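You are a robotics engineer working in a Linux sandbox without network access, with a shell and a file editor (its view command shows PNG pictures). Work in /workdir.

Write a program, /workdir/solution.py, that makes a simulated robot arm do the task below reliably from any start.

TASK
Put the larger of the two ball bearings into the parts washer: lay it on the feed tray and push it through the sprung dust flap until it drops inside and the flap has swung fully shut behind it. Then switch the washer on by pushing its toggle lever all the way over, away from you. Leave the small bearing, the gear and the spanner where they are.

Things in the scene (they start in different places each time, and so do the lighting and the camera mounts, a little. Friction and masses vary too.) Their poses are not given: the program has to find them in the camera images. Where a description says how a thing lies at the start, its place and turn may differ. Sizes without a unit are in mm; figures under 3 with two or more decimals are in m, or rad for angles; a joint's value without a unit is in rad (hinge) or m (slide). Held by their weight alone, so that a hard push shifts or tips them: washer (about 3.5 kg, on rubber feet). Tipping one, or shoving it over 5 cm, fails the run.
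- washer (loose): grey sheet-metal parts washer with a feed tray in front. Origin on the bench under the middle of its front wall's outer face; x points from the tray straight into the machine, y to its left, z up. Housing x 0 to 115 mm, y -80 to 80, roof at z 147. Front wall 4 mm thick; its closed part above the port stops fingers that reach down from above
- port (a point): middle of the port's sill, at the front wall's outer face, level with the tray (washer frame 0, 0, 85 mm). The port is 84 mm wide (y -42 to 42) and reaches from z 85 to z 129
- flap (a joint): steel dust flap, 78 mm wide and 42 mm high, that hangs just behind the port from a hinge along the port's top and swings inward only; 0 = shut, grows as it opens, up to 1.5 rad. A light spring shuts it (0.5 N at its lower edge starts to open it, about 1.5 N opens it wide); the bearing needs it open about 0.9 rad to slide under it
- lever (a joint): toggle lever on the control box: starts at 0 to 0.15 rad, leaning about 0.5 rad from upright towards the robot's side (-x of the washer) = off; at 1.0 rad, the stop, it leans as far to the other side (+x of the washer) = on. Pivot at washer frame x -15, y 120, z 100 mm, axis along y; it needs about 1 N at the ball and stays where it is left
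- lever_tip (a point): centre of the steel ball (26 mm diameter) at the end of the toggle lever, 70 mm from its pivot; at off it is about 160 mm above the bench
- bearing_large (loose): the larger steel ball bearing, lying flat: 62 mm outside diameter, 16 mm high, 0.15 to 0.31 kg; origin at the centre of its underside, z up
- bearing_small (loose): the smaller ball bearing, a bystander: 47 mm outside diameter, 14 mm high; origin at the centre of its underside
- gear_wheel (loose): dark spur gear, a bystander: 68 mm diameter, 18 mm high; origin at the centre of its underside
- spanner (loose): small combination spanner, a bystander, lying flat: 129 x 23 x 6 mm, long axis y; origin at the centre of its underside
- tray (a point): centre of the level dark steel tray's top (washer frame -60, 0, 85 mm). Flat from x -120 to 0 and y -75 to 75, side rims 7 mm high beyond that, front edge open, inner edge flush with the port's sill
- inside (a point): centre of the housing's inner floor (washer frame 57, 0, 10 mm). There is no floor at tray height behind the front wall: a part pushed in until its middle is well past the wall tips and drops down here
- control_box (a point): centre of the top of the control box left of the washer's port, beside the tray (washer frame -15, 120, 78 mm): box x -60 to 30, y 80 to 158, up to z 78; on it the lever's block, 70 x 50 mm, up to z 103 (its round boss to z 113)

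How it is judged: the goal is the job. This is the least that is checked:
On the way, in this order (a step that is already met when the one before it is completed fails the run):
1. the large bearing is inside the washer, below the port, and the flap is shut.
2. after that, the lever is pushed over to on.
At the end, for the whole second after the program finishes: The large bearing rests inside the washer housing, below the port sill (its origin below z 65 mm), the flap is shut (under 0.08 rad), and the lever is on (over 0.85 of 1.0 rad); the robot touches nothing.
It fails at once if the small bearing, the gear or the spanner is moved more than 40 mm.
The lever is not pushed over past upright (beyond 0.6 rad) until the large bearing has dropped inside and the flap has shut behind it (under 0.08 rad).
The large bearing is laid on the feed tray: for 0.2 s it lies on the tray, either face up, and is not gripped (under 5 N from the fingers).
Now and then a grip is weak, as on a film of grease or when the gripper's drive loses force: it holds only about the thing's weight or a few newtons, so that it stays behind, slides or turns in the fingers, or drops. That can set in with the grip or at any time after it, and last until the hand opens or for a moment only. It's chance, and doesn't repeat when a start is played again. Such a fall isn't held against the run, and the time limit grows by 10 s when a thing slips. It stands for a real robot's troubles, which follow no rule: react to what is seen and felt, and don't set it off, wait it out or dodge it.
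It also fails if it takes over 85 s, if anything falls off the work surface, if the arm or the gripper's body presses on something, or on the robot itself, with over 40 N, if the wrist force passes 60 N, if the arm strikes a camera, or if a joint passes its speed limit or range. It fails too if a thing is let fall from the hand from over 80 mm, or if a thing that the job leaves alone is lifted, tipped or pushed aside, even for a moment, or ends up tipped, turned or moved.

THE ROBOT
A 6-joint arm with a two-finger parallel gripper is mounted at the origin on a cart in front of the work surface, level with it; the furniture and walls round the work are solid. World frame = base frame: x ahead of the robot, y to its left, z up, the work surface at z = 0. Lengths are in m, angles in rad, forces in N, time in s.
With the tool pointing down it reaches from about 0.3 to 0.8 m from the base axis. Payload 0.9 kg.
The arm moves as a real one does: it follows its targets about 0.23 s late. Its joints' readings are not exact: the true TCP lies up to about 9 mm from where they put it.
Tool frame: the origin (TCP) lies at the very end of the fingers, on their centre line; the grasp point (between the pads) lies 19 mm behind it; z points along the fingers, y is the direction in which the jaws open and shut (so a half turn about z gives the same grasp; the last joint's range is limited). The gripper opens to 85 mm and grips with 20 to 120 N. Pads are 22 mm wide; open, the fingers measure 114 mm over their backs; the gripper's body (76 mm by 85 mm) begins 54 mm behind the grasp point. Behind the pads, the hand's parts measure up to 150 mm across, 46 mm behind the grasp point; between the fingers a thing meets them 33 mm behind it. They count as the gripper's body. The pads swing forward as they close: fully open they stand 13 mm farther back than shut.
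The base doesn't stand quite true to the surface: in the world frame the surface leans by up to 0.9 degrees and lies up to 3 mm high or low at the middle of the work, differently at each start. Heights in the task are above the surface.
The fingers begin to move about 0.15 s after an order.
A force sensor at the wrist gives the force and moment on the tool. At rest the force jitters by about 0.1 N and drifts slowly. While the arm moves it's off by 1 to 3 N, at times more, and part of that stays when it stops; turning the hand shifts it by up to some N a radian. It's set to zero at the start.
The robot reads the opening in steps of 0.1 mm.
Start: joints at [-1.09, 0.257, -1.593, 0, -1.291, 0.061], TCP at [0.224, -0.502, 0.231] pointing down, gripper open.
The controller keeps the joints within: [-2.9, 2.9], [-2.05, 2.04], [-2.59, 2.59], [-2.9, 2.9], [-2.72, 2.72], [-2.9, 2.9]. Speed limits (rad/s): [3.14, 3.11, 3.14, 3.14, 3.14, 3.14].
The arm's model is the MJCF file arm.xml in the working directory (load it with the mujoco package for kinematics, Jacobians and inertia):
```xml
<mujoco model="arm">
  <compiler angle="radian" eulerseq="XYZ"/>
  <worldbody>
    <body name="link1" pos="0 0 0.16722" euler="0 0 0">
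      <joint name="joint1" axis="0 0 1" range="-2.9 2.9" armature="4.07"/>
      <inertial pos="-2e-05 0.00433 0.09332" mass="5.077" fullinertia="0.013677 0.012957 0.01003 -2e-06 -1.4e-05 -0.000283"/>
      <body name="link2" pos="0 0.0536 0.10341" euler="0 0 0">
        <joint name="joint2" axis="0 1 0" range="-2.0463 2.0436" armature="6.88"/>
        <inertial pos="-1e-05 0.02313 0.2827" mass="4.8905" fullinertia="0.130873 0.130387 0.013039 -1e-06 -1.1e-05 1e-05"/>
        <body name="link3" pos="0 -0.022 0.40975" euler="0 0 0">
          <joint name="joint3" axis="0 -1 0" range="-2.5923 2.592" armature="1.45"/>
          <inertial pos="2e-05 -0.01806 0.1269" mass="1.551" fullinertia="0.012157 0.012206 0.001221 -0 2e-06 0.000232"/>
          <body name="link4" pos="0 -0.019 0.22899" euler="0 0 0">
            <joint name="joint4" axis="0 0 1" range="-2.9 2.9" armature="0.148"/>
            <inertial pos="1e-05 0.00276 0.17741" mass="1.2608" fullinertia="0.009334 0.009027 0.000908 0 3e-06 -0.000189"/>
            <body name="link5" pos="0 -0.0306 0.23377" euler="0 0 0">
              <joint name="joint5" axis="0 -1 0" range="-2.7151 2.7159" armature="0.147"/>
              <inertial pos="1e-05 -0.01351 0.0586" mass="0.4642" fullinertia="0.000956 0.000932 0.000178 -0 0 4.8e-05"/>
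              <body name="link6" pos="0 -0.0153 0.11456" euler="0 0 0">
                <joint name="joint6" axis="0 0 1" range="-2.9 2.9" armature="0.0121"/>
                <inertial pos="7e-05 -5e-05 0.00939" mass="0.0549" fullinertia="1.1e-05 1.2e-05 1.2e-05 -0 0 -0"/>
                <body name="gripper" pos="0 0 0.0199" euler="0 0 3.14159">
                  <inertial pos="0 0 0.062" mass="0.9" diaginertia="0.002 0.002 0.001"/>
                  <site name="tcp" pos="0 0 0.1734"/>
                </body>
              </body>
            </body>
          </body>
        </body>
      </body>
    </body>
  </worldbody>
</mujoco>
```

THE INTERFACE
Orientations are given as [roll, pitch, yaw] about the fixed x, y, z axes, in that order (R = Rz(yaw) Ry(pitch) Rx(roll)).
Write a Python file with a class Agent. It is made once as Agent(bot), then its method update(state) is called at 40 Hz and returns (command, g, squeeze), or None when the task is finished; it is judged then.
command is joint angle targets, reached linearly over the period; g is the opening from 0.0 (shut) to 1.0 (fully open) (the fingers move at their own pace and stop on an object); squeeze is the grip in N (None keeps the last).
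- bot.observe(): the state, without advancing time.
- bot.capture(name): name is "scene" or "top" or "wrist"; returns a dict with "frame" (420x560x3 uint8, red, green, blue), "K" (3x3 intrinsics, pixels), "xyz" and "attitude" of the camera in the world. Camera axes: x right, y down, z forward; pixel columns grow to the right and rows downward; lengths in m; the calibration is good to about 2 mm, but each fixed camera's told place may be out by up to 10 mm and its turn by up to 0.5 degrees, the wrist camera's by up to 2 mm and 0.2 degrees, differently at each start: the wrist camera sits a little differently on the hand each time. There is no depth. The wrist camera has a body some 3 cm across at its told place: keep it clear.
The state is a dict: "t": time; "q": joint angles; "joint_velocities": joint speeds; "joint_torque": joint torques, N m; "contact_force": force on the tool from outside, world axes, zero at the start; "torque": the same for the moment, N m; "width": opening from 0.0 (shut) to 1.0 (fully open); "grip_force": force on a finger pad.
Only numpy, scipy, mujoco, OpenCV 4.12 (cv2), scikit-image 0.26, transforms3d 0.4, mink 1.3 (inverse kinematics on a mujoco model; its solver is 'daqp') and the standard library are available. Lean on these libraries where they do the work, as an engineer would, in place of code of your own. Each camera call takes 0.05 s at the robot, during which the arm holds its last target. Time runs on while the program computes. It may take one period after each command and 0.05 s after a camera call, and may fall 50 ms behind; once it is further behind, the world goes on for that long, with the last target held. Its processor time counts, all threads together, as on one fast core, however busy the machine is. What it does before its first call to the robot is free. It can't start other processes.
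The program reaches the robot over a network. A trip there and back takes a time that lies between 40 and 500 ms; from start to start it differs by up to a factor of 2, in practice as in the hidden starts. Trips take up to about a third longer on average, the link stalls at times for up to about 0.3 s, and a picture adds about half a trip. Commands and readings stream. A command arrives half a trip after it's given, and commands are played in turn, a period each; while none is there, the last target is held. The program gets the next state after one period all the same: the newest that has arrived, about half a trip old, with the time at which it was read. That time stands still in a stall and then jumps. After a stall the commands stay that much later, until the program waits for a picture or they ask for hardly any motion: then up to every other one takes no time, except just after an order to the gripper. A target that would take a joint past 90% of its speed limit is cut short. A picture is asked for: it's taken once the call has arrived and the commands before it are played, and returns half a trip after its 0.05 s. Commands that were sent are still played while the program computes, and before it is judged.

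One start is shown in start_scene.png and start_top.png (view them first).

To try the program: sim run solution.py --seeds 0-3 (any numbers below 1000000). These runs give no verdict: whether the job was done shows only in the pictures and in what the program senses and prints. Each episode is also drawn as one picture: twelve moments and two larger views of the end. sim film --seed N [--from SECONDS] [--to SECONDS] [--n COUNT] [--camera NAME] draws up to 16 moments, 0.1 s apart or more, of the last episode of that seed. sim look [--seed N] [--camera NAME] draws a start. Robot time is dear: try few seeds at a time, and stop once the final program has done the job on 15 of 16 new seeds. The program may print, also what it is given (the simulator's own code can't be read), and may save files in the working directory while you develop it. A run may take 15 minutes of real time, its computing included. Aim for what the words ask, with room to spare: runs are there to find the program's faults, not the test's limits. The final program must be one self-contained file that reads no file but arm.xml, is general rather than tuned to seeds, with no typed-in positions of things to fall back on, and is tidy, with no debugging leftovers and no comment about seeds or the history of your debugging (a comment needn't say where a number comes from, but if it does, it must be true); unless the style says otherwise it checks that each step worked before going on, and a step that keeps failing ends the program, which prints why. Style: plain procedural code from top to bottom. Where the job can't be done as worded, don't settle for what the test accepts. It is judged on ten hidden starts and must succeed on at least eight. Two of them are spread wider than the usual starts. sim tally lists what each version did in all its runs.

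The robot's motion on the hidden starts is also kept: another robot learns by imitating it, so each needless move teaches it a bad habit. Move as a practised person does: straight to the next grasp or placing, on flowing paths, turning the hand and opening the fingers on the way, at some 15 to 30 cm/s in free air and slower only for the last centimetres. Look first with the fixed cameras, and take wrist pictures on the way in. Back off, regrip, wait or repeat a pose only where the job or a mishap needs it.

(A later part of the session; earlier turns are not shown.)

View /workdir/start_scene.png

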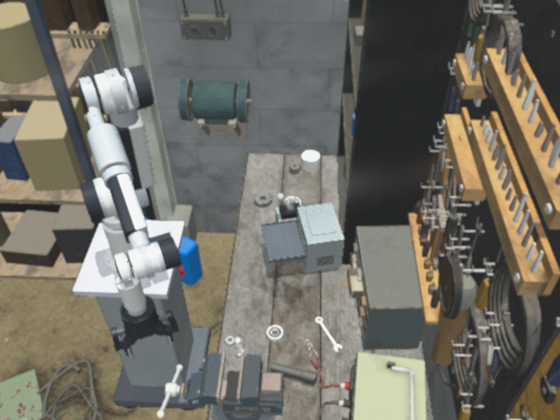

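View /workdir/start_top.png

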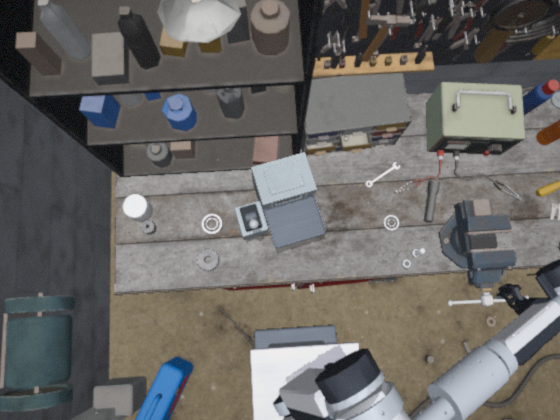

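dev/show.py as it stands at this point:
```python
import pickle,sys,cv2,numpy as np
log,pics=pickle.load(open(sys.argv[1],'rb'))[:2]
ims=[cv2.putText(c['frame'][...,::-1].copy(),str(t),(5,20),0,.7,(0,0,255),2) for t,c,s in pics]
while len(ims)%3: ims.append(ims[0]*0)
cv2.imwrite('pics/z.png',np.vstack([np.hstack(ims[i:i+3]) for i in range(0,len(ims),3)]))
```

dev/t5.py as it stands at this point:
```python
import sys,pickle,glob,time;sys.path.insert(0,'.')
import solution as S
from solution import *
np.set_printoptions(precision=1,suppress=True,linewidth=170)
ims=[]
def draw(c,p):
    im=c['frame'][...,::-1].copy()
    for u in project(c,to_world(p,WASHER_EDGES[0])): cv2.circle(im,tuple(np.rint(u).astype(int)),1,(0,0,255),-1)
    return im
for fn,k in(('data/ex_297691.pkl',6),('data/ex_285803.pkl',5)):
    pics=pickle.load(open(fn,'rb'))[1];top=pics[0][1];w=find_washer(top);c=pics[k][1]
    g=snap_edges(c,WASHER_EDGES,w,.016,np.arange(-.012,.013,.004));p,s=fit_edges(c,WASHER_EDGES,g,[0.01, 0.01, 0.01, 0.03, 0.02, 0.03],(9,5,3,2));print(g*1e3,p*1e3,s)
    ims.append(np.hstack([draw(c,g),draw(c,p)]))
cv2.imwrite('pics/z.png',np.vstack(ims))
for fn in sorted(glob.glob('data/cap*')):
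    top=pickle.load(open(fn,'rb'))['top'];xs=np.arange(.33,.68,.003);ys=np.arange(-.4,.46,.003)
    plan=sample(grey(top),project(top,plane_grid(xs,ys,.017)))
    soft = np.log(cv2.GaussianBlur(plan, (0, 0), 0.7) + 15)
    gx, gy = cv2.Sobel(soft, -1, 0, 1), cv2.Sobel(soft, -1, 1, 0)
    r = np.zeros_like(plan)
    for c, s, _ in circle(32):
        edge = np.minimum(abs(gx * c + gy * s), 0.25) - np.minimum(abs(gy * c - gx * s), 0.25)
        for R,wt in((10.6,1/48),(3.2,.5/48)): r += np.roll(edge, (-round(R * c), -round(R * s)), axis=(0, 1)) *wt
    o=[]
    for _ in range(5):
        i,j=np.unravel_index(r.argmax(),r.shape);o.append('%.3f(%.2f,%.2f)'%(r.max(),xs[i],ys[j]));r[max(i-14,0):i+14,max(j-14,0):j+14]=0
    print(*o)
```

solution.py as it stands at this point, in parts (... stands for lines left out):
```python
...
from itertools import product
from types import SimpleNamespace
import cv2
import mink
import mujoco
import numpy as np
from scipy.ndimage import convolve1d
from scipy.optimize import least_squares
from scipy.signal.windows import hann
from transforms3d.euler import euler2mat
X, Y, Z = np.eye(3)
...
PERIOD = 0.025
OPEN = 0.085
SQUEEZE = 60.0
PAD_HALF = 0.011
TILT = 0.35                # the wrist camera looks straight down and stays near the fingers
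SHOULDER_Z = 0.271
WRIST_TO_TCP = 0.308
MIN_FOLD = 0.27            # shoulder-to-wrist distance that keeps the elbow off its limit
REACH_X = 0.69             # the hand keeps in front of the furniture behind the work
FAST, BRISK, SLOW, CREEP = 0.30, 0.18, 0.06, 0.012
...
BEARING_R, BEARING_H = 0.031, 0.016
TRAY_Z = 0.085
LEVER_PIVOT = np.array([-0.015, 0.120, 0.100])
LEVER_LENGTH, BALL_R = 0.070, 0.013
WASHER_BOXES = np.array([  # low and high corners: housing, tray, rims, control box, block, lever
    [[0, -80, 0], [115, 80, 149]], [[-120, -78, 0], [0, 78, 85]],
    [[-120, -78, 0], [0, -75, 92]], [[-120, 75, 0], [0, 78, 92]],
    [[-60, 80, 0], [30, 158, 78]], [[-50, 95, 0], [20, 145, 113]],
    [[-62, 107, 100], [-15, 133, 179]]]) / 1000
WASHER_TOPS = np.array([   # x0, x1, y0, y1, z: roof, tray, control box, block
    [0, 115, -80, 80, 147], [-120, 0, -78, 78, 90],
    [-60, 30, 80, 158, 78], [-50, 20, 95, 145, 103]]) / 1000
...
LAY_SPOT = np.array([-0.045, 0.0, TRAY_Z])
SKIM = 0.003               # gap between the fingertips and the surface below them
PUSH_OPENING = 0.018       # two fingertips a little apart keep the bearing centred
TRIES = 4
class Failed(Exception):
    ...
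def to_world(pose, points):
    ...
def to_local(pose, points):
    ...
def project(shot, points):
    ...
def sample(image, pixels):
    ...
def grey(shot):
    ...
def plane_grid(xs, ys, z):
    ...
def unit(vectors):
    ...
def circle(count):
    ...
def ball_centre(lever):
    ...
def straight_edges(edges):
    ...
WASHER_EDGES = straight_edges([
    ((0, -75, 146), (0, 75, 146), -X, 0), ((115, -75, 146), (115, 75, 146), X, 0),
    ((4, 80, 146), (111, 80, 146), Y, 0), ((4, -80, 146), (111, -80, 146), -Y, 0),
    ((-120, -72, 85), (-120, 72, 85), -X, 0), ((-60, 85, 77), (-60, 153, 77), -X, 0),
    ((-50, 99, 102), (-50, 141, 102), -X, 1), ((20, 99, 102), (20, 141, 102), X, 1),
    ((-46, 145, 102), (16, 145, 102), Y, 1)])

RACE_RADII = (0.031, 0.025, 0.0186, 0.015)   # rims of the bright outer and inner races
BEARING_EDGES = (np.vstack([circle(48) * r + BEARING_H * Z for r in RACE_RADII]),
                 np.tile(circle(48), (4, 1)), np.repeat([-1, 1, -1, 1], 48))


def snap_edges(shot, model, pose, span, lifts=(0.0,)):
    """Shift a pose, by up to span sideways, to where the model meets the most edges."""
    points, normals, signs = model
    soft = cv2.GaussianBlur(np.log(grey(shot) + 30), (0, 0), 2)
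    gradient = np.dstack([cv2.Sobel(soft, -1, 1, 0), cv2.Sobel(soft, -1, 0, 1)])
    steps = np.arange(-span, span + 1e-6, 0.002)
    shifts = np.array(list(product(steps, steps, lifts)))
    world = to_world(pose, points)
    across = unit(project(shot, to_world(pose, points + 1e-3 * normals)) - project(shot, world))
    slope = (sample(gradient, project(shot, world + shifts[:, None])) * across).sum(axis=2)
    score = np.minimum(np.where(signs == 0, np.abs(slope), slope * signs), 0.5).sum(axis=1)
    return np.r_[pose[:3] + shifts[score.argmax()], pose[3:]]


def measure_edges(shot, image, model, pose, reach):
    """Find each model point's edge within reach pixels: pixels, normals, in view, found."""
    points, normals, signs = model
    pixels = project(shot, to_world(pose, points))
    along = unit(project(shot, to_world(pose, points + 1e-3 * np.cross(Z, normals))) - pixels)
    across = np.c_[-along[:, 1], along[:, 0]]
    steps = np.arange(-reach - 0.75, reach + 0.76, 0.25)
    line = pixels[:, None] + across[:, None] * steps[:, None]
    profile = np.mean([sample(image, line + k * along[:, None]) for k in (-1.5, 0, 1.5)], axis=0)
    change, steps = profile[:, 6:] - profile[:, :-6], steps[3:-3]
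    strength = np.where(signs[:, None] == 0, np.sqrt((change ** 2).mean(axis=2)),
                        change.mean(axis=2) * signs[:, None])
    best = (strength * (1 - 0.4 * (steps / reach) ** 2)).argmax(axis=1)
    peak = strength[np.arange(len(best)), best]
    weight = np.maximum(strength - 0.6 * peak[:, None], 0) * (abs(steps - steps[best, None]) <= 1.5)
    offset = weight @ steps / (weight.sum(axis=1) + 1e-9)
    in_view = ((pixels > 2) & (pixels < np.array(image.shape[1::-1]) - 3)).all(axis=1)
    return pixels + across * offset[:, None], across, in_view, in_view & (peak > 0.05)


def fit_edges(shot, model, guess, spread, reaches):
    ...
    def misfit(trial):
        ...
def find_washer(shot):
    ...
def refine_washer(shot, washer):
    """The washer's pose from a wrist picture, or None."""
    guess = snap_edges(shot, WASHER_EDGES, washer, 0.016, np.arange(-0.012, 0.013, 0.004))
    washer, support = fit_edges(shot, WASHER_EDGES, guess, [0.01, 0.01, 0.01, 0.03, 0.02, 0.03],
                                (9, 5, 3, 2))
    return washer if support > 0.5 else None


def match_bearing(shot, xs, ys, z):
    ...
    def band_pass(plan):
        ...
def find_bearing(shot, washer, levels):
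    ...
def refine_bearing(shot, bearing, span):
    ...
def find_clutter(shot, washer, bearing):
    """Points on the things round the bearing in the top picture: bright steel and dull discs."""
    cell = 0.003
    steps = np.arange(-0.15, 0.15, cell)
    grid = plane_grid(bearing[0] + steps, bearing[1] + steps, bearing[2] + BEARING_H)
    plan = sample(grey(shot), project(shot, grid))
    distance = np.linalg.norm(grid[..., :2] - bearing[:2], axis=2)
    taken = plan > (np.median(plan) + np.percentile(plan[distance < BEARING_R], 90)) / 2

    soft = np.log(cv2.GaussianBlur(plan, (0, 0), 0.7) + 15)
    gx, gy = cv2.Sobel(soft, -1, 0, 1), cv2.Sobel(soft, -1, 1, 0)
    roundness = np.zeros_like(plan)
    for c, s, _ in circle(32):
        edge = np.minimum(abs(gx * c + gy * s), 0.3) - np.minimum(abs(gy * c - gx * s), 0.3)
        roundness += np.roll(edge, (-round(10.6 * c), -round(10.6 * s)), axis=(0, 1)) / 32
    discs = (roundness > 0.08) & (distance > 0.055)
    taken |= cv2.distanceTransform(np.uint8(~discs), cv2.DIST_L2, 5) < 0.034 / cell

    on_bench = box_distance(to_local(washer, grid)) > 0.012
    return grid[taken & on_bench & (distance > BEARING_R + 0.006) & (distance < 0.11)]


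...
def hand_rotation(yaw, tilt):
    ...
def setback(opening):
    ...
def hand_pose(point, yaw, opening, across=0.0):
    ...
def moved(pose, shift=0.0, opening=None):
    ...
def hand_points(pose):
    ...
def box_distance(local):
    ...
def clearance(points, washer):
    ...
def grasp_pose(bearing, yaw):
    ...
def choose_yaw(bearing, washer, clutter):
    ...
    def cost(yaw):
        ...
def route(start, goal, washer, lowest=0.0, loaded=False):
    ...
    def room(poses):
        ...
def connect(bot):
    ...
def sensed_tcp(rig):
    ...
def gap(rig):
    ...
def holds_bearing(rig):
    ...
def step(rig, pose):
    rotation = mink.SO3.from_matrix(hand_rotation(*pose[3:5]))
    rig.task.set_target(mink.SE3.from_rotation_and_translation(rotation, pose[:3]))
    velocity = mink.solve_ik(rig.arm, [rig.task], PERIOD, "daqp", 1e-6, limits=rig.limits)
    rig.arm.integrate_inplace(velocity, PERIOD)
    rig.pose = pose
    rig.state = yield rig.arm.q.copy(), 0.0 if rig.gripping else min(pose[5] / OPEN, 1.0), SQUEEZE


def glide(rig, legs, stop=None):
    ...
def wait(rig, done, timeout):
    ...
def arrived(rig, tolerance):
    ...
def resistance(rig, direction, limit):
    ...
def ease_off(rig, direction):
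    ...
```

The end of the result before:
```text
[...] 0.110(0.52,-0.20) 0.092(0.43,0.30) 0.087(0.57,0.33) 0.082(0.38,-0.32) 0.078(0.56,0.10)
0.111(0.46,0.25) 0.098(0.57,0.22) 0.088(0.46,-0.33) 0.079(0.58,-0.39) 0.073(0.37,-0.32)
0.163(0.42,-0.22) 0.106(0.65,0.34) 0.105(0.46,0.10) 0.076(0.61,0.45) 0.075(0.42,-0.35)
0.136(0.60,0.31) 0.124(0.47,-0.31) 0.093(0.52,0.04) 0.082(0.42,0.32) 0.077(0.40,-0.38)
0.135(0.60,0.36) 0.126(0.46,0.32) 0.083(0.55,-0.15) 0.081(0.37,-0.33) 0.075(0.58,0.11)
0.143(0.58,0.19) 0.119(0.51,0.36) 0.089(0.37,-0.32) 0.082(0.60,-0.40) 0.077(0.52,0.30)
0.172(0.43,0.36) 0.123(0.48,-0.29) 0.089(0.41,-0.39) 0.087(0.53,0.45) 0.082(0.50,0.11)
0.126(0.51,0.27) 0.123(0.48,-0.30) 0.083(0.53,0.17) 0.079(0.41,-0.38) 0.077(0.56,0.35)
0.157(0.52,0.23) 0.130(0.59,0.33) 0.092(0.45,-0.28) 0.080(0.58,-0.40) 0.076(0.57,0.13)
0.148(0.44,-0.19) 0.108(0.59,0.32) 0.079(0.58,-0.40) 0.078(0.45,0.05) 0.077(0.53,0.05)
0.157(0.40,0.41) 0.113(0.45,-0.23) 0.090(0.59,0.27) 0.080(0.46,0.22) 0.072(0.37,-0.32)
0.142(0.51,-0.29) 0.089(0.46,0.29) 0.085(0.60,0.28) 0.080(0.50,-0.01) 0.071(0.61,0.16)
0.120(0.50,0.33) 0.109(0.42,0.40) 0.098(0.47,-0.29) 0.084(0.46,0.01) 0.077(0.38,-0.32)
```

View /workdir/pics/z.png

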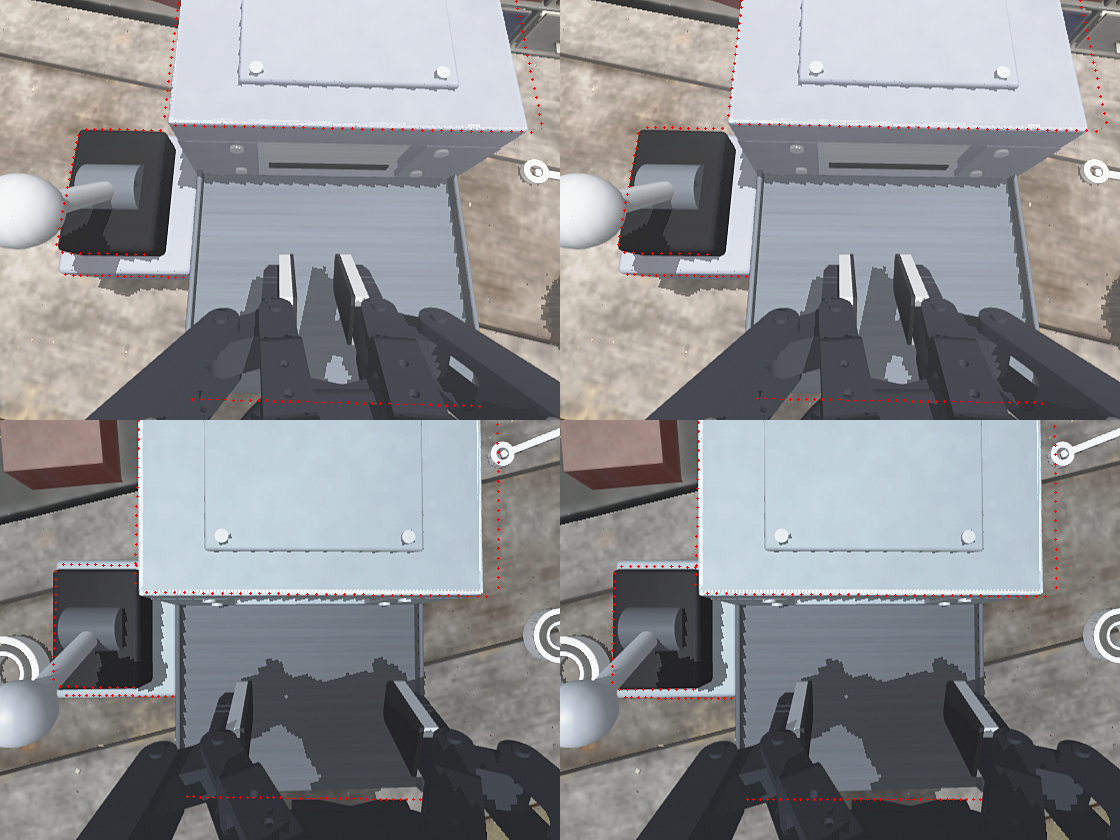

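```bash
cd /workdir; python - <<'E'
s=open('solution.py').read()
a=s.index('def snap_edges');b=s.index('def measure_edges')
s=s[:a]+'''def snap_edges(shot, model, pose, span, lifts, rolls=(0.0,)):
    """Shift a pose, by up to span sideways, to where the model meets the most edges."""
    points, normals, signs = (part[::3] for part in model)
    soft = cv2.GaussianBlur(np.log(grey(shot) + 30), (0, 0), 2.5)
    gradient = np.dstack([cv2.Sobel(soft, -1, 1, 0), cv2.Sobel(soft, -1, 0, 1)])
    steps = np.arange(-span, span + 1e-6, 0.002)
    shifts = np.array(list(product(steps, steps, lifts)))
    across = unit(project(shot, to_world(pose, points + 1e-3 * normals))
                  - project(shot, to_world(pose, points)))
    candidates = []
    for roll in rolls:
        rolled = pose + [0, 0, 0, roll, 0, 0]
        rolled[:3] += np.mean(to_world(pose, points) - to_world(rolled, points), axis=0)
        seen = sample(gradient, project(shot, to_world(rolled, points) + shifts[:, None]))
        slope = np.einsum("ijk,jk->ij", seen, across)
        score = np.minimum(np.where(signs == 0, abs(slope), slope * signs), 0.35).sum(axis=1)
        candidates.append((score.max(), rolled + np.r_[shifts[score.argmax()], 0, 0, 0]))
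    return max(candidates, key=lambda candidate: candidate[0])[1]


'''+s[b:]
s=s.replace("washer, 0.016, np.arange(-0.012, 0.013, 0.004))","washer, 0.014, np.linspace(-0.015, 0.015, 11),\n                       np.linspace(-0.05, 0.05, 5))")
s=s.replace('''        edge = np.minimum(abs(gx * c + gy * s), 0.3) - np.minimum(abs(gy * c - gx * s), 0.3)
        roundness += np.roll(edge, (-round(10.6 * c), -round(10.6 * s)), axis=(0, 1)) / 32
    discs = (roundness > 0.08) & (distance > 0.055)
''','''        edge = np.minimum(abs(gx * c + gy * s), 0.25) - np.minimum(abs(gy * c - gx * s), 0.25)
        for radius, weight in ((0.032 / cell, 2 / 96), (0.01 / cell, 1 / 96)):   # rim and bore
            roundness += weight * np.roll(edge, (-round(radius * c), -round(radius * s)), (0, 1))
    discs = (roundness > 0.088) & (distance > 0.055)
''').replace("bright steel and dull discs","bright steel and dull gears")
s+='''
def survey(rig):
    """Washer, large bearing and the things round it, from the top camera."""
    for _ in range(TRIES):
        shot = rig.bot.capture("top")
        washer = find_washer(shot)
        bearing = None if washer is None else find_bearing(shot, washer, [0.0])
        if bearing is not None:
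            return washer, bearing, find_clutter(shot, washer, bearing)
    raise Failed("can't find the washer and the large bearing")


def pick(rig, washer, bearing, clutter):
    """Grasp the bearing. Returns where the wrist camera saw it, or None if it isn't held."""
    yaw = choose_yaw(bearing, washer, clutter)
    above = moved(grasp_pose(bearing, yaw), 0.055 * Z)
    far = np.linalg.norm(above[:2] - rig.pose[:2]) > 0.15
    yield from glide(rig, route(rig.pose, above, washer, lowest=0.2 * far))
    seen = refine_bearing(rig.bot.capture("wrist"), bearing, 0.026)
    if seen is None:
        return None

    grasp = grasp_pose(seen, yaw)
    blocked = resistance(rig, -Z, 12)
    if not (yield from glide(rig, [(moved(grasp, 0.022 * Z), BRISK), (grasp, SLOW)], blocked)):
        yield from ease_off(rig, -Z)
        return None
    yield from wait(rig, lambda: arrived(rig, 0.008), 1.0)
    rig.gripping, rig.pose = True, moved(grasp, opening=2 * BEARING_R)
    yield from wait(rig, lambda: rig.state["grip_force"] > SQUEEZE / 2, 1.5)
    return seen if holds_bearing(rig) else None


def lay_on_tray(rig, washer):
    """Carry the bearing to the tray and let go. Returns the washer's refined pose."""
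    def lost():
        return not holds_bearing(rig)

    lifted = moved(rig.pose, 0.03 * Z)
    above = np.r_[hand_pose(to_world(washer, LAY_SPOT + [-0.01, 0, 0.055]), washer[5], 2 * BEARING_R)[:4],
                  rig.pose[4:]]
    if not (yield from glide(rig, [(lifted, BRISK)] + route(lifted, above, washer, loaded=True), lost)):
        return washer, False

    shot = rig.bot.capture("wrist")
    washer = refine_washer(shot, washer)
    if washer is None:
        raise Failed("can't make out the washer from above the tray")
    tcp = shot["xyz"] - hand_rotation(*above[3:5]) @ [0.0843, -0.0181, -0.1435]
    held = refine_bearing(shot, np.r_[tcp + [0, 0, -0.001], 0, 0, 0], 0.012)
    print('held', held, held[:3]-tcp, washer)
    down = moved(above, to_world(washer, LAY_SPOT) - held[:3] + tcp - above[:3])
    touched = resistance(rig, -Z, 8)
    if not (yield from glide(rig, [(moved(down, 0.018 * Z), BRISK), (down, SLOW)], touched)):
        yield from ease_off(rig, -Z)
    yield from wait(rig, lambda: arrived(rig, 0.003), 1.0)
    rig.gripping, rig.pose = False, moved(rig.pose, opening=0.078)
    yield from wait(rig, lambda: gap(rig) > 0.07, 1.5)
    return washer, True


def push_in(rig, washer, bearing):
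    def fingers(x):
        return hand_pose(to_world(washer, [x, 0, TRAY_Z + SKIM]) + 0, washer[5], PUSH_OPENING, across=-1)
    rear = to_local(washer, bearing[:3])[0] - BEARING_R
    behind = fingers(rear - 0.028)
    yield from glide(rig, [(moved((rig.pose + behind) / 2, opening=rig.pose[5]), BRISK), (behind, BRISK)])
    blocked = resistance(rig, euler2mat(*washer[3:]) @ X, 10)
    ok = yield from glide(rig, [(fingers(-0.04), .1), (fingers(-0.019), SLOW)], blocked)
    yield from wait(rig, lambda: arrived(rig, 0.003), 1.0)
    print('push', ok)
    yield from glide(rig, [(fingers(-0.05), BRISK), (lever_pose(washer, 0, -0.03), FAST)][:1] + [(moved(fingers(-0.1),.035*Z), FAST), (lever_pose(washer, 0, -0.025), FAST)])


def lever_pose(washer, lever, beyond=0.0):
    return hand_pose(to_world(washer, ball_centre(lever) + [beyond - BALL_R, 0, -0.002]), washer[5], 0.0, across=1)


def switch_on(rig, washer):
    shot = rig.bot.capture("wrist")
    washer = refine_washer(shot, washer)
    print(washer)
    forward = euler2mat(*washer[3:]) @ X
    stopped = resistance(rig, forward, 5)
    legs = [(lever_pose(washer, 0), BRISK)] + [(lever_pose(washer, a), 0.08) for a in np.linspace(0.15, 0.9, 6)]
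    ok = yield from glide(rig, legs + [(lever_pose(washer, 1.0, 0.004), CREEP)], stopped)
    if ok: ok = not (yield from wait(rig, stopped, .6))
    print('lever', ok, to_local(washer, sensed_tcp(rig)), to_local(washer, lever_pose(washer, 1.0)[:3]))
    yield from glide(rig, [(lever_pose(washer, 1.0, -0.04), BRISK)])
    rig.bot.capture("wrist")


def job(rig):
    washer, bearing, clutter = survey(rig)
    seen = yield from pick(rig, washer, bearing, clutter)
    washer[:3] += seen[:3] - bearing[:3]
    washer, ok = yield from lay_on_tray(rig, washer)
    if not ok: return
    bearing = refine_bearing(rig.bot.capture("wrist"), np.r_[to_world(washer, LAY_SPOT), 0, 0, 0], 0.012)
    print('laid', to_local(washer, bearing[:3]))
    yield from push_in(rig, washer, bearing)
    yield from switch_on(rig, washer)


class Agent:
    def __init__(self, bot):
        self.rig = connect(bot)
        self.steps = job(self.rig)

    def update(self, state):
        self.rig.state = state
        try:
            return next(self.steps, None)
        except Failed as reason:
            print("Stopped:", reason)
            return None
'''
s=s.replace("    rig.state = yield rig.arm","    yield rig.arm")
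open('solution.py','w').write(s)
E
cat > dev/tail.py <<'E'

# ---- development logging
import pickle, traceback
np.set_printoptions(precision=4,suppress=True,linewidth=170)
_A=Agent
_fit=fit_edges
def fit_edges(shot,model,*a):
    r=_fit(shot,model,*a);print('  fit',len(model[0]),'sup %.2f'%r[1],r[0]);return r
class Agent(_A):
    def __init__(s,bot):
        s.log=[];s.pics=[]
        class B:
            observe=bot.observe
            def capture(_,n):
                c=bot.capture(n);st=bot.observe();s.pics.append(('%s %.1f'%(n,st['t']),c,st));return c
        super().__init__(B())
    def update(s,st):
        try: r=super().update(st)
        except Exception: print(traceback.format_exc());r=None
        s.log.append((s.rig.pose.copy(),None if r is None else r[:2],st))
        if r is None:
            k=int(s.pics[0][1]['xyz'][0]*1e6);print('log',k);pickle.dump((s.log,s.pics),open('/workdir/data/r_%d.pkl'%k,'wb'))
        return r
E
cat > dev/run.sh <<'E'
cat solution.py dev/tail.py $2 > dev/dbg.py; sim run dev/dbg.py --seeds $1
E
cat > dev/log.py <<'E'
import sys,pickle;sys.path.insert(0,'.')
from solution import *
np.set_printoptions(precision=1,suppress=True,linewidth=170)
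m=mujoco.MjModel.from_xml_path('arm.xml');D=mujoco.MjData(m)
def fk(q): D.qpos[:]=q;mujoco.mj_kinematics(m,D);return D.site_xpos[0].copy()
log,pics=pickle.load(open('data/r_%s.pkl'%sys.argv[1],'rb'))
for p,c,s in log[::int(sys.argv[4])]:
    if float(sys.argv[2])<=s['t']<=float(sys.argv[3]): print('%.2f'%s['t'],p[:3]*1e3,fk(s['q'])*1e3,'F',s['contact_force'],'w %.1f %.1f g %.1f'%(p[5]*1e3,s['width']*85,s['grip_force']))
E
python dev/t4.py | cut -c1-150 | head -40; sh dev/run.sh 1
```

```text
   sup 0.99[540.1 -73.   -0.    0.   -0.  218.8] [447. 257.  -0.   0.   0.   0.]
   sup 1.00b0 [455.1 251.6   4.7   4.8  -3.7   0. ] 0.03234584699999998
   sup 1.00b1 [455.  251.7   4.7   8.   -1.3   0. ] 0.03416063700000005
   sup 1.00b2 [454.8 251.8   4.8   9.6   2.1   0. ] 0.03365681300000012
   sup 0.86w0 (array([549.9, -78.9,   2.3,  29.5,   9.8, 232.4]), array([507.5, -91.5,  87.7])) 0.09913077300000017
   sup 0.80w1 (array([550.2, -78.7,   2.5,  29. ,   7.7, 232.7]), array([507.6, -91.4,  87.8])) 0.11072930600000008
   sup 0.67w2 (array([549.6, -78.8,   2.1,  29.2,   8.8, 233.5]), array([507.1, -91.5,  87.5])) 0.10864178400000002
   sup 0.79l (array([548.4, -76.2,   0.6,  37. ,  29.9, 231.1]), array([507.8, -89. ,  86.8])) 0.10524911999999986
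   sup 0.98[ 565.3  -65.1    0.     0.    -0.  -251.7] [576.  189.5   0.    0.    0.    0. ]
   sup 0.99b0 [570.8 195.1   7.7   7.4  -0.4  -0. ] 0.03479249100000015
   sup 0.97b1 [570.7 195.1   8.    8.5  -5.   -0. ] 0.03192578700000004
   sup 0.84b2 [570.7 195.2   8.2  11.2  -9.5   0. ] 0.03154286500000003
   sup 0.89w0 (array([ 566.2,  -55.2,    4.7,   43.1,   -6.7, -233.2]), array([521. , -48.2,  89.3])) 0.10219457299999979
   sup 0.81w1 (array([ 566.3,  -55.3,    4.9,   41.9,   -8.7, -233.4]), array([521. , -48.1,  89.4])) 0.10270230500000022
   sup 0.83w2 (array([ 565.8,  -54. ,    4.8,   43.7,   -5.6, -231.1]), array([520.7, -47.2,  89.4])) 0.07795523599999976
   sup 0.81l (array([ 566.7,  -53.5,    5.8,   48.2,  -11.2, -233.9]), array([521.1, -46.8,  90.2])) 0.07784266399999984
   sup 0.99 dyaw -0.00 t 0.10 0.03 [-19.2 342.3  -0. ] [array([-24.4, 242.8, 220. ]), array([-40.2,  79.6, 220. ])]
   sup 0.99 dyaw -0.00 t 0.11 0.03 [ -6.2 403.1  -0. ] [array([-13.1, 303.7, 194.7]), array([-43.3,  39.7, 194.7])]
   sup 1.00 dyaw -0.00 t 0.11 0.04 [ 21.5 398.3   0. ] [array([  7.7, 300. , 220. ]), array([-33.3,  78.7, 220. ])]
   sup 1.00 dyaw -0.00 t 0.11 0.02 [-97.  301.3   0. ] [array([-77.8, 202.3, 194.7]), array([-53.7,  39.6, 194.7])]
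   sup 0.98 dyaw -0.00 t 0.11 0.03 [ 32.  394.9  -0. ] [array([ 15.6, 297.1, 194.7]), array([-39.5,  39.1, 194.7])]
   sup 0.98 dyaw -0.00 t 0.11 0.02 [-84.8 289.5   0. ] [array([-69.2, 190.1, 194.7]), array([-52.3,  39.8, 194.7])]
   sup 0.97 dyaw -0.00 t 0.12 0.02 [-206.5  262.5   -0. ] [array([-151.4,  176.3,  194.7]), array([-88.4,  69. , 194.7])]
   sup 0.97 dyaw -0.00 t 0.12 0.03 [-45.1 333.4  -0. ] [array([-42.8, 233.4, 194.7]), array([-47. ,  40. , 194.7])]
   sup 0.99 dyaw -0.00 t 0.12 0.02 [-58.  295.3   0. ] [array([-51.6, 195.4, 194.7]), array([-48.6,  40. , 194.7])]
   sup 1.00 dyaw -0.00 t 0.13 0.03 [-92.8 224.5   0. ] [array([-79.5, 175.3, 220. ]), array([-62. ,  78.7, 220. ])]
   sup 0.94 dyaw -0.00 t 0.12 0.04 [ 95.1 255.8  -0. ] [array([ 49.7, 169.2, 220. ]), array([-27.9,  34.7, 220. ])]
   sup 0.93 dyaw -0.00 t 0.12 0.02 [   8.8 -175.6    0. ] [array([  13.3, -175.6,  169.4]), array([-47.8,   0. , 169.4])]
   sup 0.95 dyaw -0.00 t 0.12 0.03 [ 31.1 269.    0. ] [array([ 20.7, 221.2, 194.7]), array([-36. ,  38.2, 194.7])]
   sup 0.92 dyaw -0.00 t 0.12 0.00 [-138.3 -192.2   -0. ] [array([ -93. , -100.9,  144.1]), array([-80.5, -73. , 144.1])]
   sup 0.99 dyaw -0.00 t 0.12 0.03 [ 79.6 381.   -0. ] [array([ 51.4, 286.5, 194.7]), array([-34.8,  37.8, 194.7])]
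   sup 1.00 dyaw -0.00 t 0.12 0.05 [-35.6 381.2  -0. ] [array([-35.5, 281.3, 220. ]), array([-44.3,  79.9, 220. ])]
   sup 0.98 dyaw -0.30 t 0.12 0.03 [-53.1 249.2  -0. ] [array([-48.6, 197.9, 220. ]), array([-48.1,  80. , 220. ])]
   sup 0.99 dyaw -0.00 t 0.12 0.03 [-76.2 371.9  -0. ] [array([-65.3, 272.1, 194.7]), array([-50.4,  39.9, 194.7])]
   sup 0.95 dyaw -0.00 t 0.13 0.01 [ -40.2 -337.8    0. ] [array([ -39.3, -237.8,  169.4]), array([-45. , -79.9, 169.4])]
   sup 0.89 dyaw -0.30 t 0.14 0.03 [-72.4 223.6  -0. ] [array([-63.6, 172.5, 220. ]), array([-55.1,  79.7, 220. ])]
   sup 1.00 dyaw 1.20 t 0.14 0.01 [ -81.6 -128.3    0. ] [array([ -80. , -124.1,  144.1]), array([-63.9, -62.1, 144.1])]
   sup 0.96 dyaw -0.00 t 0.13 0.03 [-118.  324.   -0.] [array([-93.6, 226. , 194.7]), array([-55.8,  39.2, 194.7])]
   sup 0.99 dyaw 0.45 t 0.14 0.03 [  15.7 -167.2    0. ] [array([  19.8, -165.3,  169.4]), array([-47.8,   0. , 169.4])]
   sup 1.00 dyaw -0.00 t 0.16 0.04 [ 59.1 426.5  -0. ] [array([ 38.3, 329.7, 194.7]), array([-37.7,  38.7, 194.7])]
seed 1: stopped at 0.00 s: the program stopped with an error, or used up its computing time (0.0 s)
  peaks (forces smoothed over 0.04 s; joint_speed as a share of its limit): {'wrist_N': 0.0, 'joint_speed': 0.0}
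  printed:
    Traceback (most recent call last):
      File "/workdir/dev/dbg.py", line 585, in __init__
        super().__init__(B())
        ~~~~~~~~~~~~~~~~^^^^^
      File "/workdir/dev/dbg.py", line 560, in __init__
        self.rig = connect(bot)
                   ~~~~~~~^^^^^
      File "/workdir/dev/dbg.py", line 383, in connect
        state=bot.observe(), gripping=False)
              ~~~~~~~~~~~^^
    TypeError: make.<locals>.<lambda>() takes 0 positional arguments but 1 was given
1 run
```

```bash
cd /workdir; sed -i 's/observe=bot.observe/observe=staticmethod(bot.observe)/' dev/tail.py; sh dev/run.sh 1
```

```text
seed 1: ran (16.31 s, 0.17 s of it while the program computed)
  peaks (forces smoothed over 0.04 s; joint_speed as a share of its limit): {'wrist_N': 29.12, 'joint_speed': 0.3}
  printed:
      fit 214 sup 0.99 [ 0.5401 -0.073  -0.      0.     -0.      0.2188]
      fit 192 sup 1.00 [ 0.455   0.2517  0.0047  0.0042  0.0032 -0.    ]
      fit 214 sup 0.75 [ 0.5501 -0.0787  0.0024  0.0297  0.0085  0.2315]
      fit 192 sup 0.94 [ 0.4907 -0.0809  0.1527  0.0141 -0.0048 -0.    ]
    held [ 0.4907 -0.0809  0.1527  0.0141 -0.0048 -0.    ] [-0.0049  0.0003 -0.0023] [ 0.5501 -0.0787  0.0024  0.0297  0.0085  0.2315]
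      fit 192 sup 1.00 [ 0.5074 -0.0913  0.0865  0.0368  0.0078  0.    ]
    laid [-0.0451 -0.      0.0838]
    push True
      fit 214 sup 0.78 [ 0.5501 -0.0773  0.0028  0.0371  0.0087  0.2317]
    [ 0.5501 -0.0773  0.0028  0.0371  0.0087  0.2317]
    lever False [-0.0622  0.1196  0.1596] [-0.0047  0.1198  0.1554]
    log 297691
seed 1 drawn, picture: /workdir/pics/film_28_1.png
1 run
```

```bash
cd /workdir; python dev/log.py 297691 4.2 17 4; python dev/show.py data/r_297691.pkl; sim tally | tail -3
```

View /workdir/pics/z.png

```text
4.29 [452.4 257.3  52.1] [451.4 256.   61.6] F [0.1 5.8 1.4] w 85.0 85.0 g 0.0
4.39 [456.1 254.8  39.1] [451.6 257.1  59.1] F [-0.3  5.4  1.5] w 85.0 85.0 g 0.0
4.48 [458.9 252.9  26.6] [451.9 257.7  57.4] F [-0.   5.3  1.7] w 85.0 85.0 g 0.0
4.59 [459.4 252.6  19.6] [452.9 258.7  52.5] F [-0.3  5.2  2.4] w 85.0 85.0 g 0.0
4.69 [459.4 252.6  13.6] [454.8 257.5  43.3] F [0.9 4.6 0.8] w 85.0 85.0 g 0.0
4.79 [459.4 252.6   8.1] [456.5 255.1  32.9] F [-0.2  5.2  1.5] w 85.0 85.0 g 0.0
4.89 [459.4 252.6   5.8] [457.9 253.6  24.6] F [0.2 5.2 1. ] w 85.0 85.0 g 0.0
4.98 [459.4 252.6   5.6] [458.7 253.   18.4] F [-0.5  4.5  2. ] w 85.0 85.0 g 0.0
5.09 [459.4 252.6   5.6] [459.  252.7  12.4] F [-0.2  5.6  1.5] w 62.0 85.0 g 0.0
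5.18 [459.4 252.6   5.6] [459.1 252.6   9.2] F [-0.   5.6  1.8] w 62.0 85.0 g 0.0
5.29 [459.4 252.6   5.6] [459.3 252.7   7.4] F [-0.2  5.4  1.3] w 62.0 85.0 g 0.0
5.38 [459.4 252.6   5.6] [459.4 252.7   6.7] F [-0.   5.4  1.3] w 62.0 81.6 g 0.0
5.48 [459.4 252.6   5.6] [459.5 252.7   6.3] F [-0.1  5.5  1.5] w 62.0 68.3 g 0.0
5.58 [459.4 252.6   5.9] [460.2 253.1   6.7] F [-7.7  1.7 30.9] w 62.0 58.5 g 60.1
5.69 [459.4 252.6  12.2] [460.2 253.1   6.7] F [-6.7  1.9 29.7] w 62.0 58.5 g 59.8
5.79 [459.5 251.6  28.7] [460.2 253.1   6.7] F [-6.7  1.9 29.6] w 62.0 58.5 g 59.8
5.89 [460.3 243.8  51.3] [460.2 253.2   6.8] F [ 0.4  4.  12.5] w 62.0 58.4 g 61.7
5.99 [461.8 230.1  77.4] [457.5 250.6   8.4] F [-1.3  4.6 -3. ] w 62.0 58.2 g 64.7
6.09 [463.4 215.9 103.7] [455.9 247.4  18.5] F [-0.2  6.5 -2.9] w 62.0 58.2 g 64.7
6.19 [464.9 201.7 130.1] [457.3 241.9  36.6] F [-0.1  7.7 -2.3] w 62.0 58.2 g 64.7
6.29 [466.4 187.5 156.5] [459.5 232.6  58.8] F [ 0.9  5.5 -2.1] w 62.0 58.2 g 64.7
6.38 [468.  173.2 182.8] [461.4 221.9  81.2] F [-0.7  6.2 -2.2] w 62.0 58.2 g 64.7
6.48 [469.7 157.9 207.3] [463.4 209.  106.5] F [-0.   5.1 -3. ] w 62.0 58.2 g 64.7
6.58 [472.1 135.  219. ] [465.3 195.6 132.2] F [-1.   5.6 -0.8] w 62.0 58.2 g 64.7
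6.69 [475.3 105.8 220. ] [467.2 180.7 160.1] F [-1.3  4.1 -0.1] w 62.0 58.2 g 64.7
6.79 [478.5  75.9 220. ] [469.3 165.2 183.3] F [-1.   6.1 -2.4] w 62.0 58.2 g 64.7
6.88 [481.8  46.1 220. ] [471.2 146.9 198. ] F [ 0.6  6.2 -1.4] w 62.0 58.2 g 64.7
6.99 [485.   16.3 220. ] [473.7 120.4 207.3] F [ 0.   5.6 -1.6] w 62.0 58.2 g 64.7
7.09 [488.2 -13.5 220. ] [476.3  93.1 211.4] F [-0.2  6.3 -1.5] w 62.0 58.2 g 64.7
7.19 [491.2 -40.6 218. ] [479.3  64.7 213.3] F [-0.4  6.3 -2.3] w 62.0 58.2 g 64.7
7.29 [492.8 -55.9 207.2] [482.3  35.7 215.1] F [ 0.1  3.6 -2.6] w 62.0 58.2 g 64.7
7.39 [493.7 -64.1 191.3] [485.9   6.8 217.3] F [-0.6  4.1 -1.5] w 62.0 58.2 g 64.7
7.49 [494.6 -72.  175.2] [488.4 -19.3 215.1] F [0.8 4.  0.2] w 62.0 58.2 g 64.7
7.58 [495.4 -79.9 159. ] [489.  -37.5 208.2] F [-0.9  4.8 -2. ] w 62.0 58.2 g 64.7
7.68 [496.2 -86.9 144.7] [492.3 -52.1 199.1] F [ 0.2  3.4 -0.4] w 62.0 58.2 g 64.7
7.78 [496.5 -89.7 139.1] [494.1 -63.3 186.3] F [-0.3  3.8 -0.5] w 62.0 58.2 g 64.7
7.89 [496.5 -89.8 138.8] [494.9 -73.2 170.2] F [ 0.   5.6 -2.3] w 62.0 58.2 g 64.7
8.30 [498.3 -90.  135.3] [496.5 -88.6 141.4] F [-0.4  5.4 -1.3] w 62.0 58.2 g 64.7
8.40 [504.7 -90.7 122.9] [496.6 -89.1 140.3] F [ 0.1  5.4 -1.4] w 62.0 58.2 g 64.7
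8.50 [510.9 -91.4 109.5] [497.1 -89.4 139.1] F [-0.   5.4 -1.2] w 62.0 58.2 g 64.7
8.60 [512.4 -91.6 101.6] [498.6 -89.7 134.6] F [-0.7  6.6 -1.4] w 62.0 58.2 g 64.7
8.70 [512.4 -91.6  95.6] [501.  -90.2 124.9] F [-0.2  5.3 -2.4] w 62.0 58.2 g 64.7
8.80 [512.4 -91.6  91.1] [505.1 -91.  114.8] F [ 0.4  4.8 -1.9] w 62.0 58.2 g 64.7
8.90 [512.4 -91.6  90. ] [508.3 -91.6 106.5] F [-0.4  4.8 -2.7] w 62.0 58.2 g 64.7
8.99 [512.4 -91.6  90. ] [510.3 -91.9 100.7] F [ 0.1  5.2 -2.2] w 62.0 58.2 g 64.7
9.09 [512.4 -91.6  90. ] [512.  -92.3  96.4] F [ 0.   5.1 -2.2] w 62.0 58.2 g 64.7
9.19 [512.4 -91.6  90. ] [513.  -92.5  94. ] F [ 0.3  5.4 -1.2] w 62.0 58.2 g 64.7
9.30 [512.4 -91.6  90. ] [513.6 -92.6  92.7] F [ 0.1  6.  -1.7] w 62.0 58.2 g 64.7
9.39 [512.4 -91.6  90. ] [513.9 -92.7  92.2] F [-0.1  5.6 -1.6] w 78.0 58.2 g 64.7
9.50 [512.4 -91.6  90. ] [513.4 -92.4  91.3] F [ 0.1  5.3 -1.8] w 78.0 58.2 g 64.7
9.59 [512.4 -91.6  90. ] [513.  -92.   90.7] F [ 0.   5.7 -1.3] w 78.0 58.2 g 64.7
9.70 [512.4 -91.6  90. ] [513.  -91.9  90.5] F [0.3 5.6 1.8] w 78.0 65.1 g 0.0
10.02 [511.6 -91.8  90. ] [513.1 -91.8  90.6] F [-0.2  5.6  1.5] w 78.0 78.0 g 0.0
10.12 [502.8 -93.6  90.9] [512.9 -91.7  90.4] F [-0.1  5.5  2. ] w 78.0 78.0 g 0.0
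10.22 [488.9 -96.5  92.2] [512.5 -91.6  90.1] F [0.4 5.1 1.6] w 75.3 78.0 g 0.0
10.32 [481.1 -98.2  92.9] [510.2 -90.9  88.4] F [1.2 4.9 1.4] w 65.8 78.0 g 0.0
10.43 [475.8 -99.3  93.4] [503.1 -91.5  87.8] F [0.3 5.6 1.4] w 53.9 77.8 g 0.0
10.52 [ 470.6 -100.4   93.9] [495.6 -93.8  89.8] F [0.5 4.4 0.7] w 41.9 75.5 g 0.0
10.62 [ 465.4 -101.5   94.4] [487.5 -96.4  92.1] F [1.2 4.8 0.1] w 29.9 65.8 g 0.0
10.72 [ 461.3 -102.3   94.7] [480.9 -98.2  93.1] F [0.2 5.1 0.9] w 20.6 54.0 g 0.0
10.82 [ 460.2 -102.5   94.8] [474.8 -99.6  93.6] F [-0.2  6.5  1.5] w 18.0 42.0 g 0.0
10.93 [ 460.7 -102.4   94.8] [ 469.4 -100.7   94. ] F [0.3 5.3 1. ] w 18.0 30.0 g 0.0
11.02 [ 465.5 -101.3   94.8] [ 465.5 -101.6   94.5] F [-0.   5.4  1.4] w 18.0 21.1 g 0.0
11.12 [474.8 -99.1  94.7] [ 463.  -102.1   94.8] F [0.1 5.4 1.2] w 18.0 18.1 g 0.0
11.22 [484.5 -96.8  94.6] [ 462.4 -102.2   94.8] F [0.1 5.4 1.4] w 18.0 18.0 g 0.0
11.32 [494.2 -94.5  94.5] [ 463.7 -102.    95. ] F [-0.7  6.1  1.3] w 18.0 18.0 g 0.0
11.43 [504.  -92.2  94.5] [ 470.3 -100.5   95.4] F [-0.1  5.1  0.5] w 18.0 18.0 g 0.0
11.52 [513.7 -89.9  94.4] [477.7 -98.7  95. ] F [-0.7  4.2  2. ] w 18.0 18.0 g 0.5
11.62 [522.4 -87.9  94.3] [487.6 -96.   94.5] F [-1.3  4.3  2.4] w 18.0 18.0 g 0.6
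11.72 [528.9 -86.3  94.2] [496.2 -93.8  94.3] F [-2.3  3.5  4. ] w 18.0 18.0 g 1.3
11.82 [534.8 -85.   94.2] [505.9 -91.6  94.3] F [-2.2  5.   3.9] w 18.0 18.0 g 1.3
11.93 [540.2 -83.7  94.1] [515.5 -89.4  94.2] F [-2.1  4.5  4.4] w 18.0 18.0 g 1.3
12.03 [542.8 -83.1  94.1] [523.2 -87.6  94.2] F [-1.5  4.2  4.1] w 18.0 18.0 g 1.3
12.12 [543.  -83.   94.1] [529.7 -86.1  94.3] F [0.5 6.  0.7] w 18.0 18.0 g 0.0
12.22 [543.  -83.   94.1] [535.9 -84.8  94.2] F [-0.3  6.1  2.2] w 18.0 18.0 g 0.0
12.32 [543.  -83.   94.1] [539.4 -84.   94.1] F [0.2 5.1 1. ] w 18.0 18.0 g 0.0
12.43 [542.1 -83.2  94.1] [541.7 -83.6  94.2] F [-0.1  5.3  1.8] w 18.0 18.0 g 0.0
12.53 [533.4 -85.3  94.2] [542.6 -83.5  94.4] F [-0.2  5.5  1.9] w 18.0 18.0 g 0.0
12.62 [515.9 -89.4  96.5] [542.7 -83.3  94.3] F [-0.1  5.7  1.7] w 18.0 18.0 g 0.0
12.72 [494.2 -94.5 108.1] [542.5 -83.3  94.2] F [0.3 5.  2.3] w 18.0 18.0 g 0.0
12.82 [472.2 -96.4 124.2] [535.4 -84.1  93.2] F [0.9 5.6 1.4] w 17.5 18.0 g 0.0
12.93 [458.4 -80.6 135.4] [521.5 -87.1  96.1] F [1.6 5.9 2.1] w 14.7 18.0 g 0.0
13.02 [450.  -53.4 143.5] [506.  -90.9 104. ] F [-0.6  4.5  1.2] w 10.3 18.0 g 0.0
13.12 [441.8 -25.7 151.4] [487.3 -90.6 116.9] F [0.6 7.1 2.3] w 5.9 17.4 g 0.0
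13.22 [434.3  -0.5 158.6] [473.6 -83.5 127.4] F [1.4 3.8 2.5] w 1.9 14.9 g 0.0
13.32 [431.   10.8 161.8] [460.8 -64.2 137.9] F [0.7 5.8 0.6] w 0.1 9.9 g 0.0
13.43 [430.8  11.6 162. ] [451.1 -41.  146.4] F [0.3 4.6 0.4] w 0.0 5.6 g 0.0
13.75 [434.6  12.5 162.2] [434.3   5.1 160.9] F [0.7 5.5 1.6] w 0.0 0.0 g 0.0
13.85 [447.5  15.6 163. ] [432.6   8.1 161.3] F [0.2 5.9 0.6] w 0.0 0.0 g 0.0
13.94 [459.2  18.4 165.1] [432.2   9.6 161.5] F [-0.3  5.5  0.7] w 0.0 0.0 g 0.0
14.05 [466.9  20.1 167.8] [434.2  11.4 161.8] F [-0.5  4.7  1.9] w 0.0 0.0 g 0.0
14.14 [474.4  21.8 169.8] [441.6  13.6 163.1] F [0.1 5.6 1.7] w 0.0 0.0 g 0.0
14.24 [482.1  23.5 170.9] [450.8  16.1 164.1] F [-0.1  5.2  2.3] w 0.0 0.0 g 0.0
14.34 [489.9  25.4 171.1] [459.8  18.3 166. ] F [-0.5  5.2  1.9] w 0.0 0.0 g 0.0
14.45 [491.1  25.7 170.5] [469.6  20.4 169. ] F [-7.7  6.5 12.3] w 0.0 0.0 g 4.5
14.55 [486.   24.6 166.3] [478.   22.1 170.9] F [-2.5  5.1  4.5] w 0.0 0.0 g 1.4
14.65 [482.   23.8 163.1] [484.1  23.8 170.5] F [-0.9  4.7  3.2] w 0.0 0.0 g 0.7
version 4, dev/dbg.py: 1 runs, on seeds 1; peak wrist force 0 N, highest fall 0 mm, largest shift of a thing to be left alone 0 mm
version 5, dev/dbg.py: 1 runs, on seeds 1; peak wrist force 29 N, highest fall 35 mm, largest shift of a thing to be left alone 0 mm
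The program as it stands hasn't run.
```

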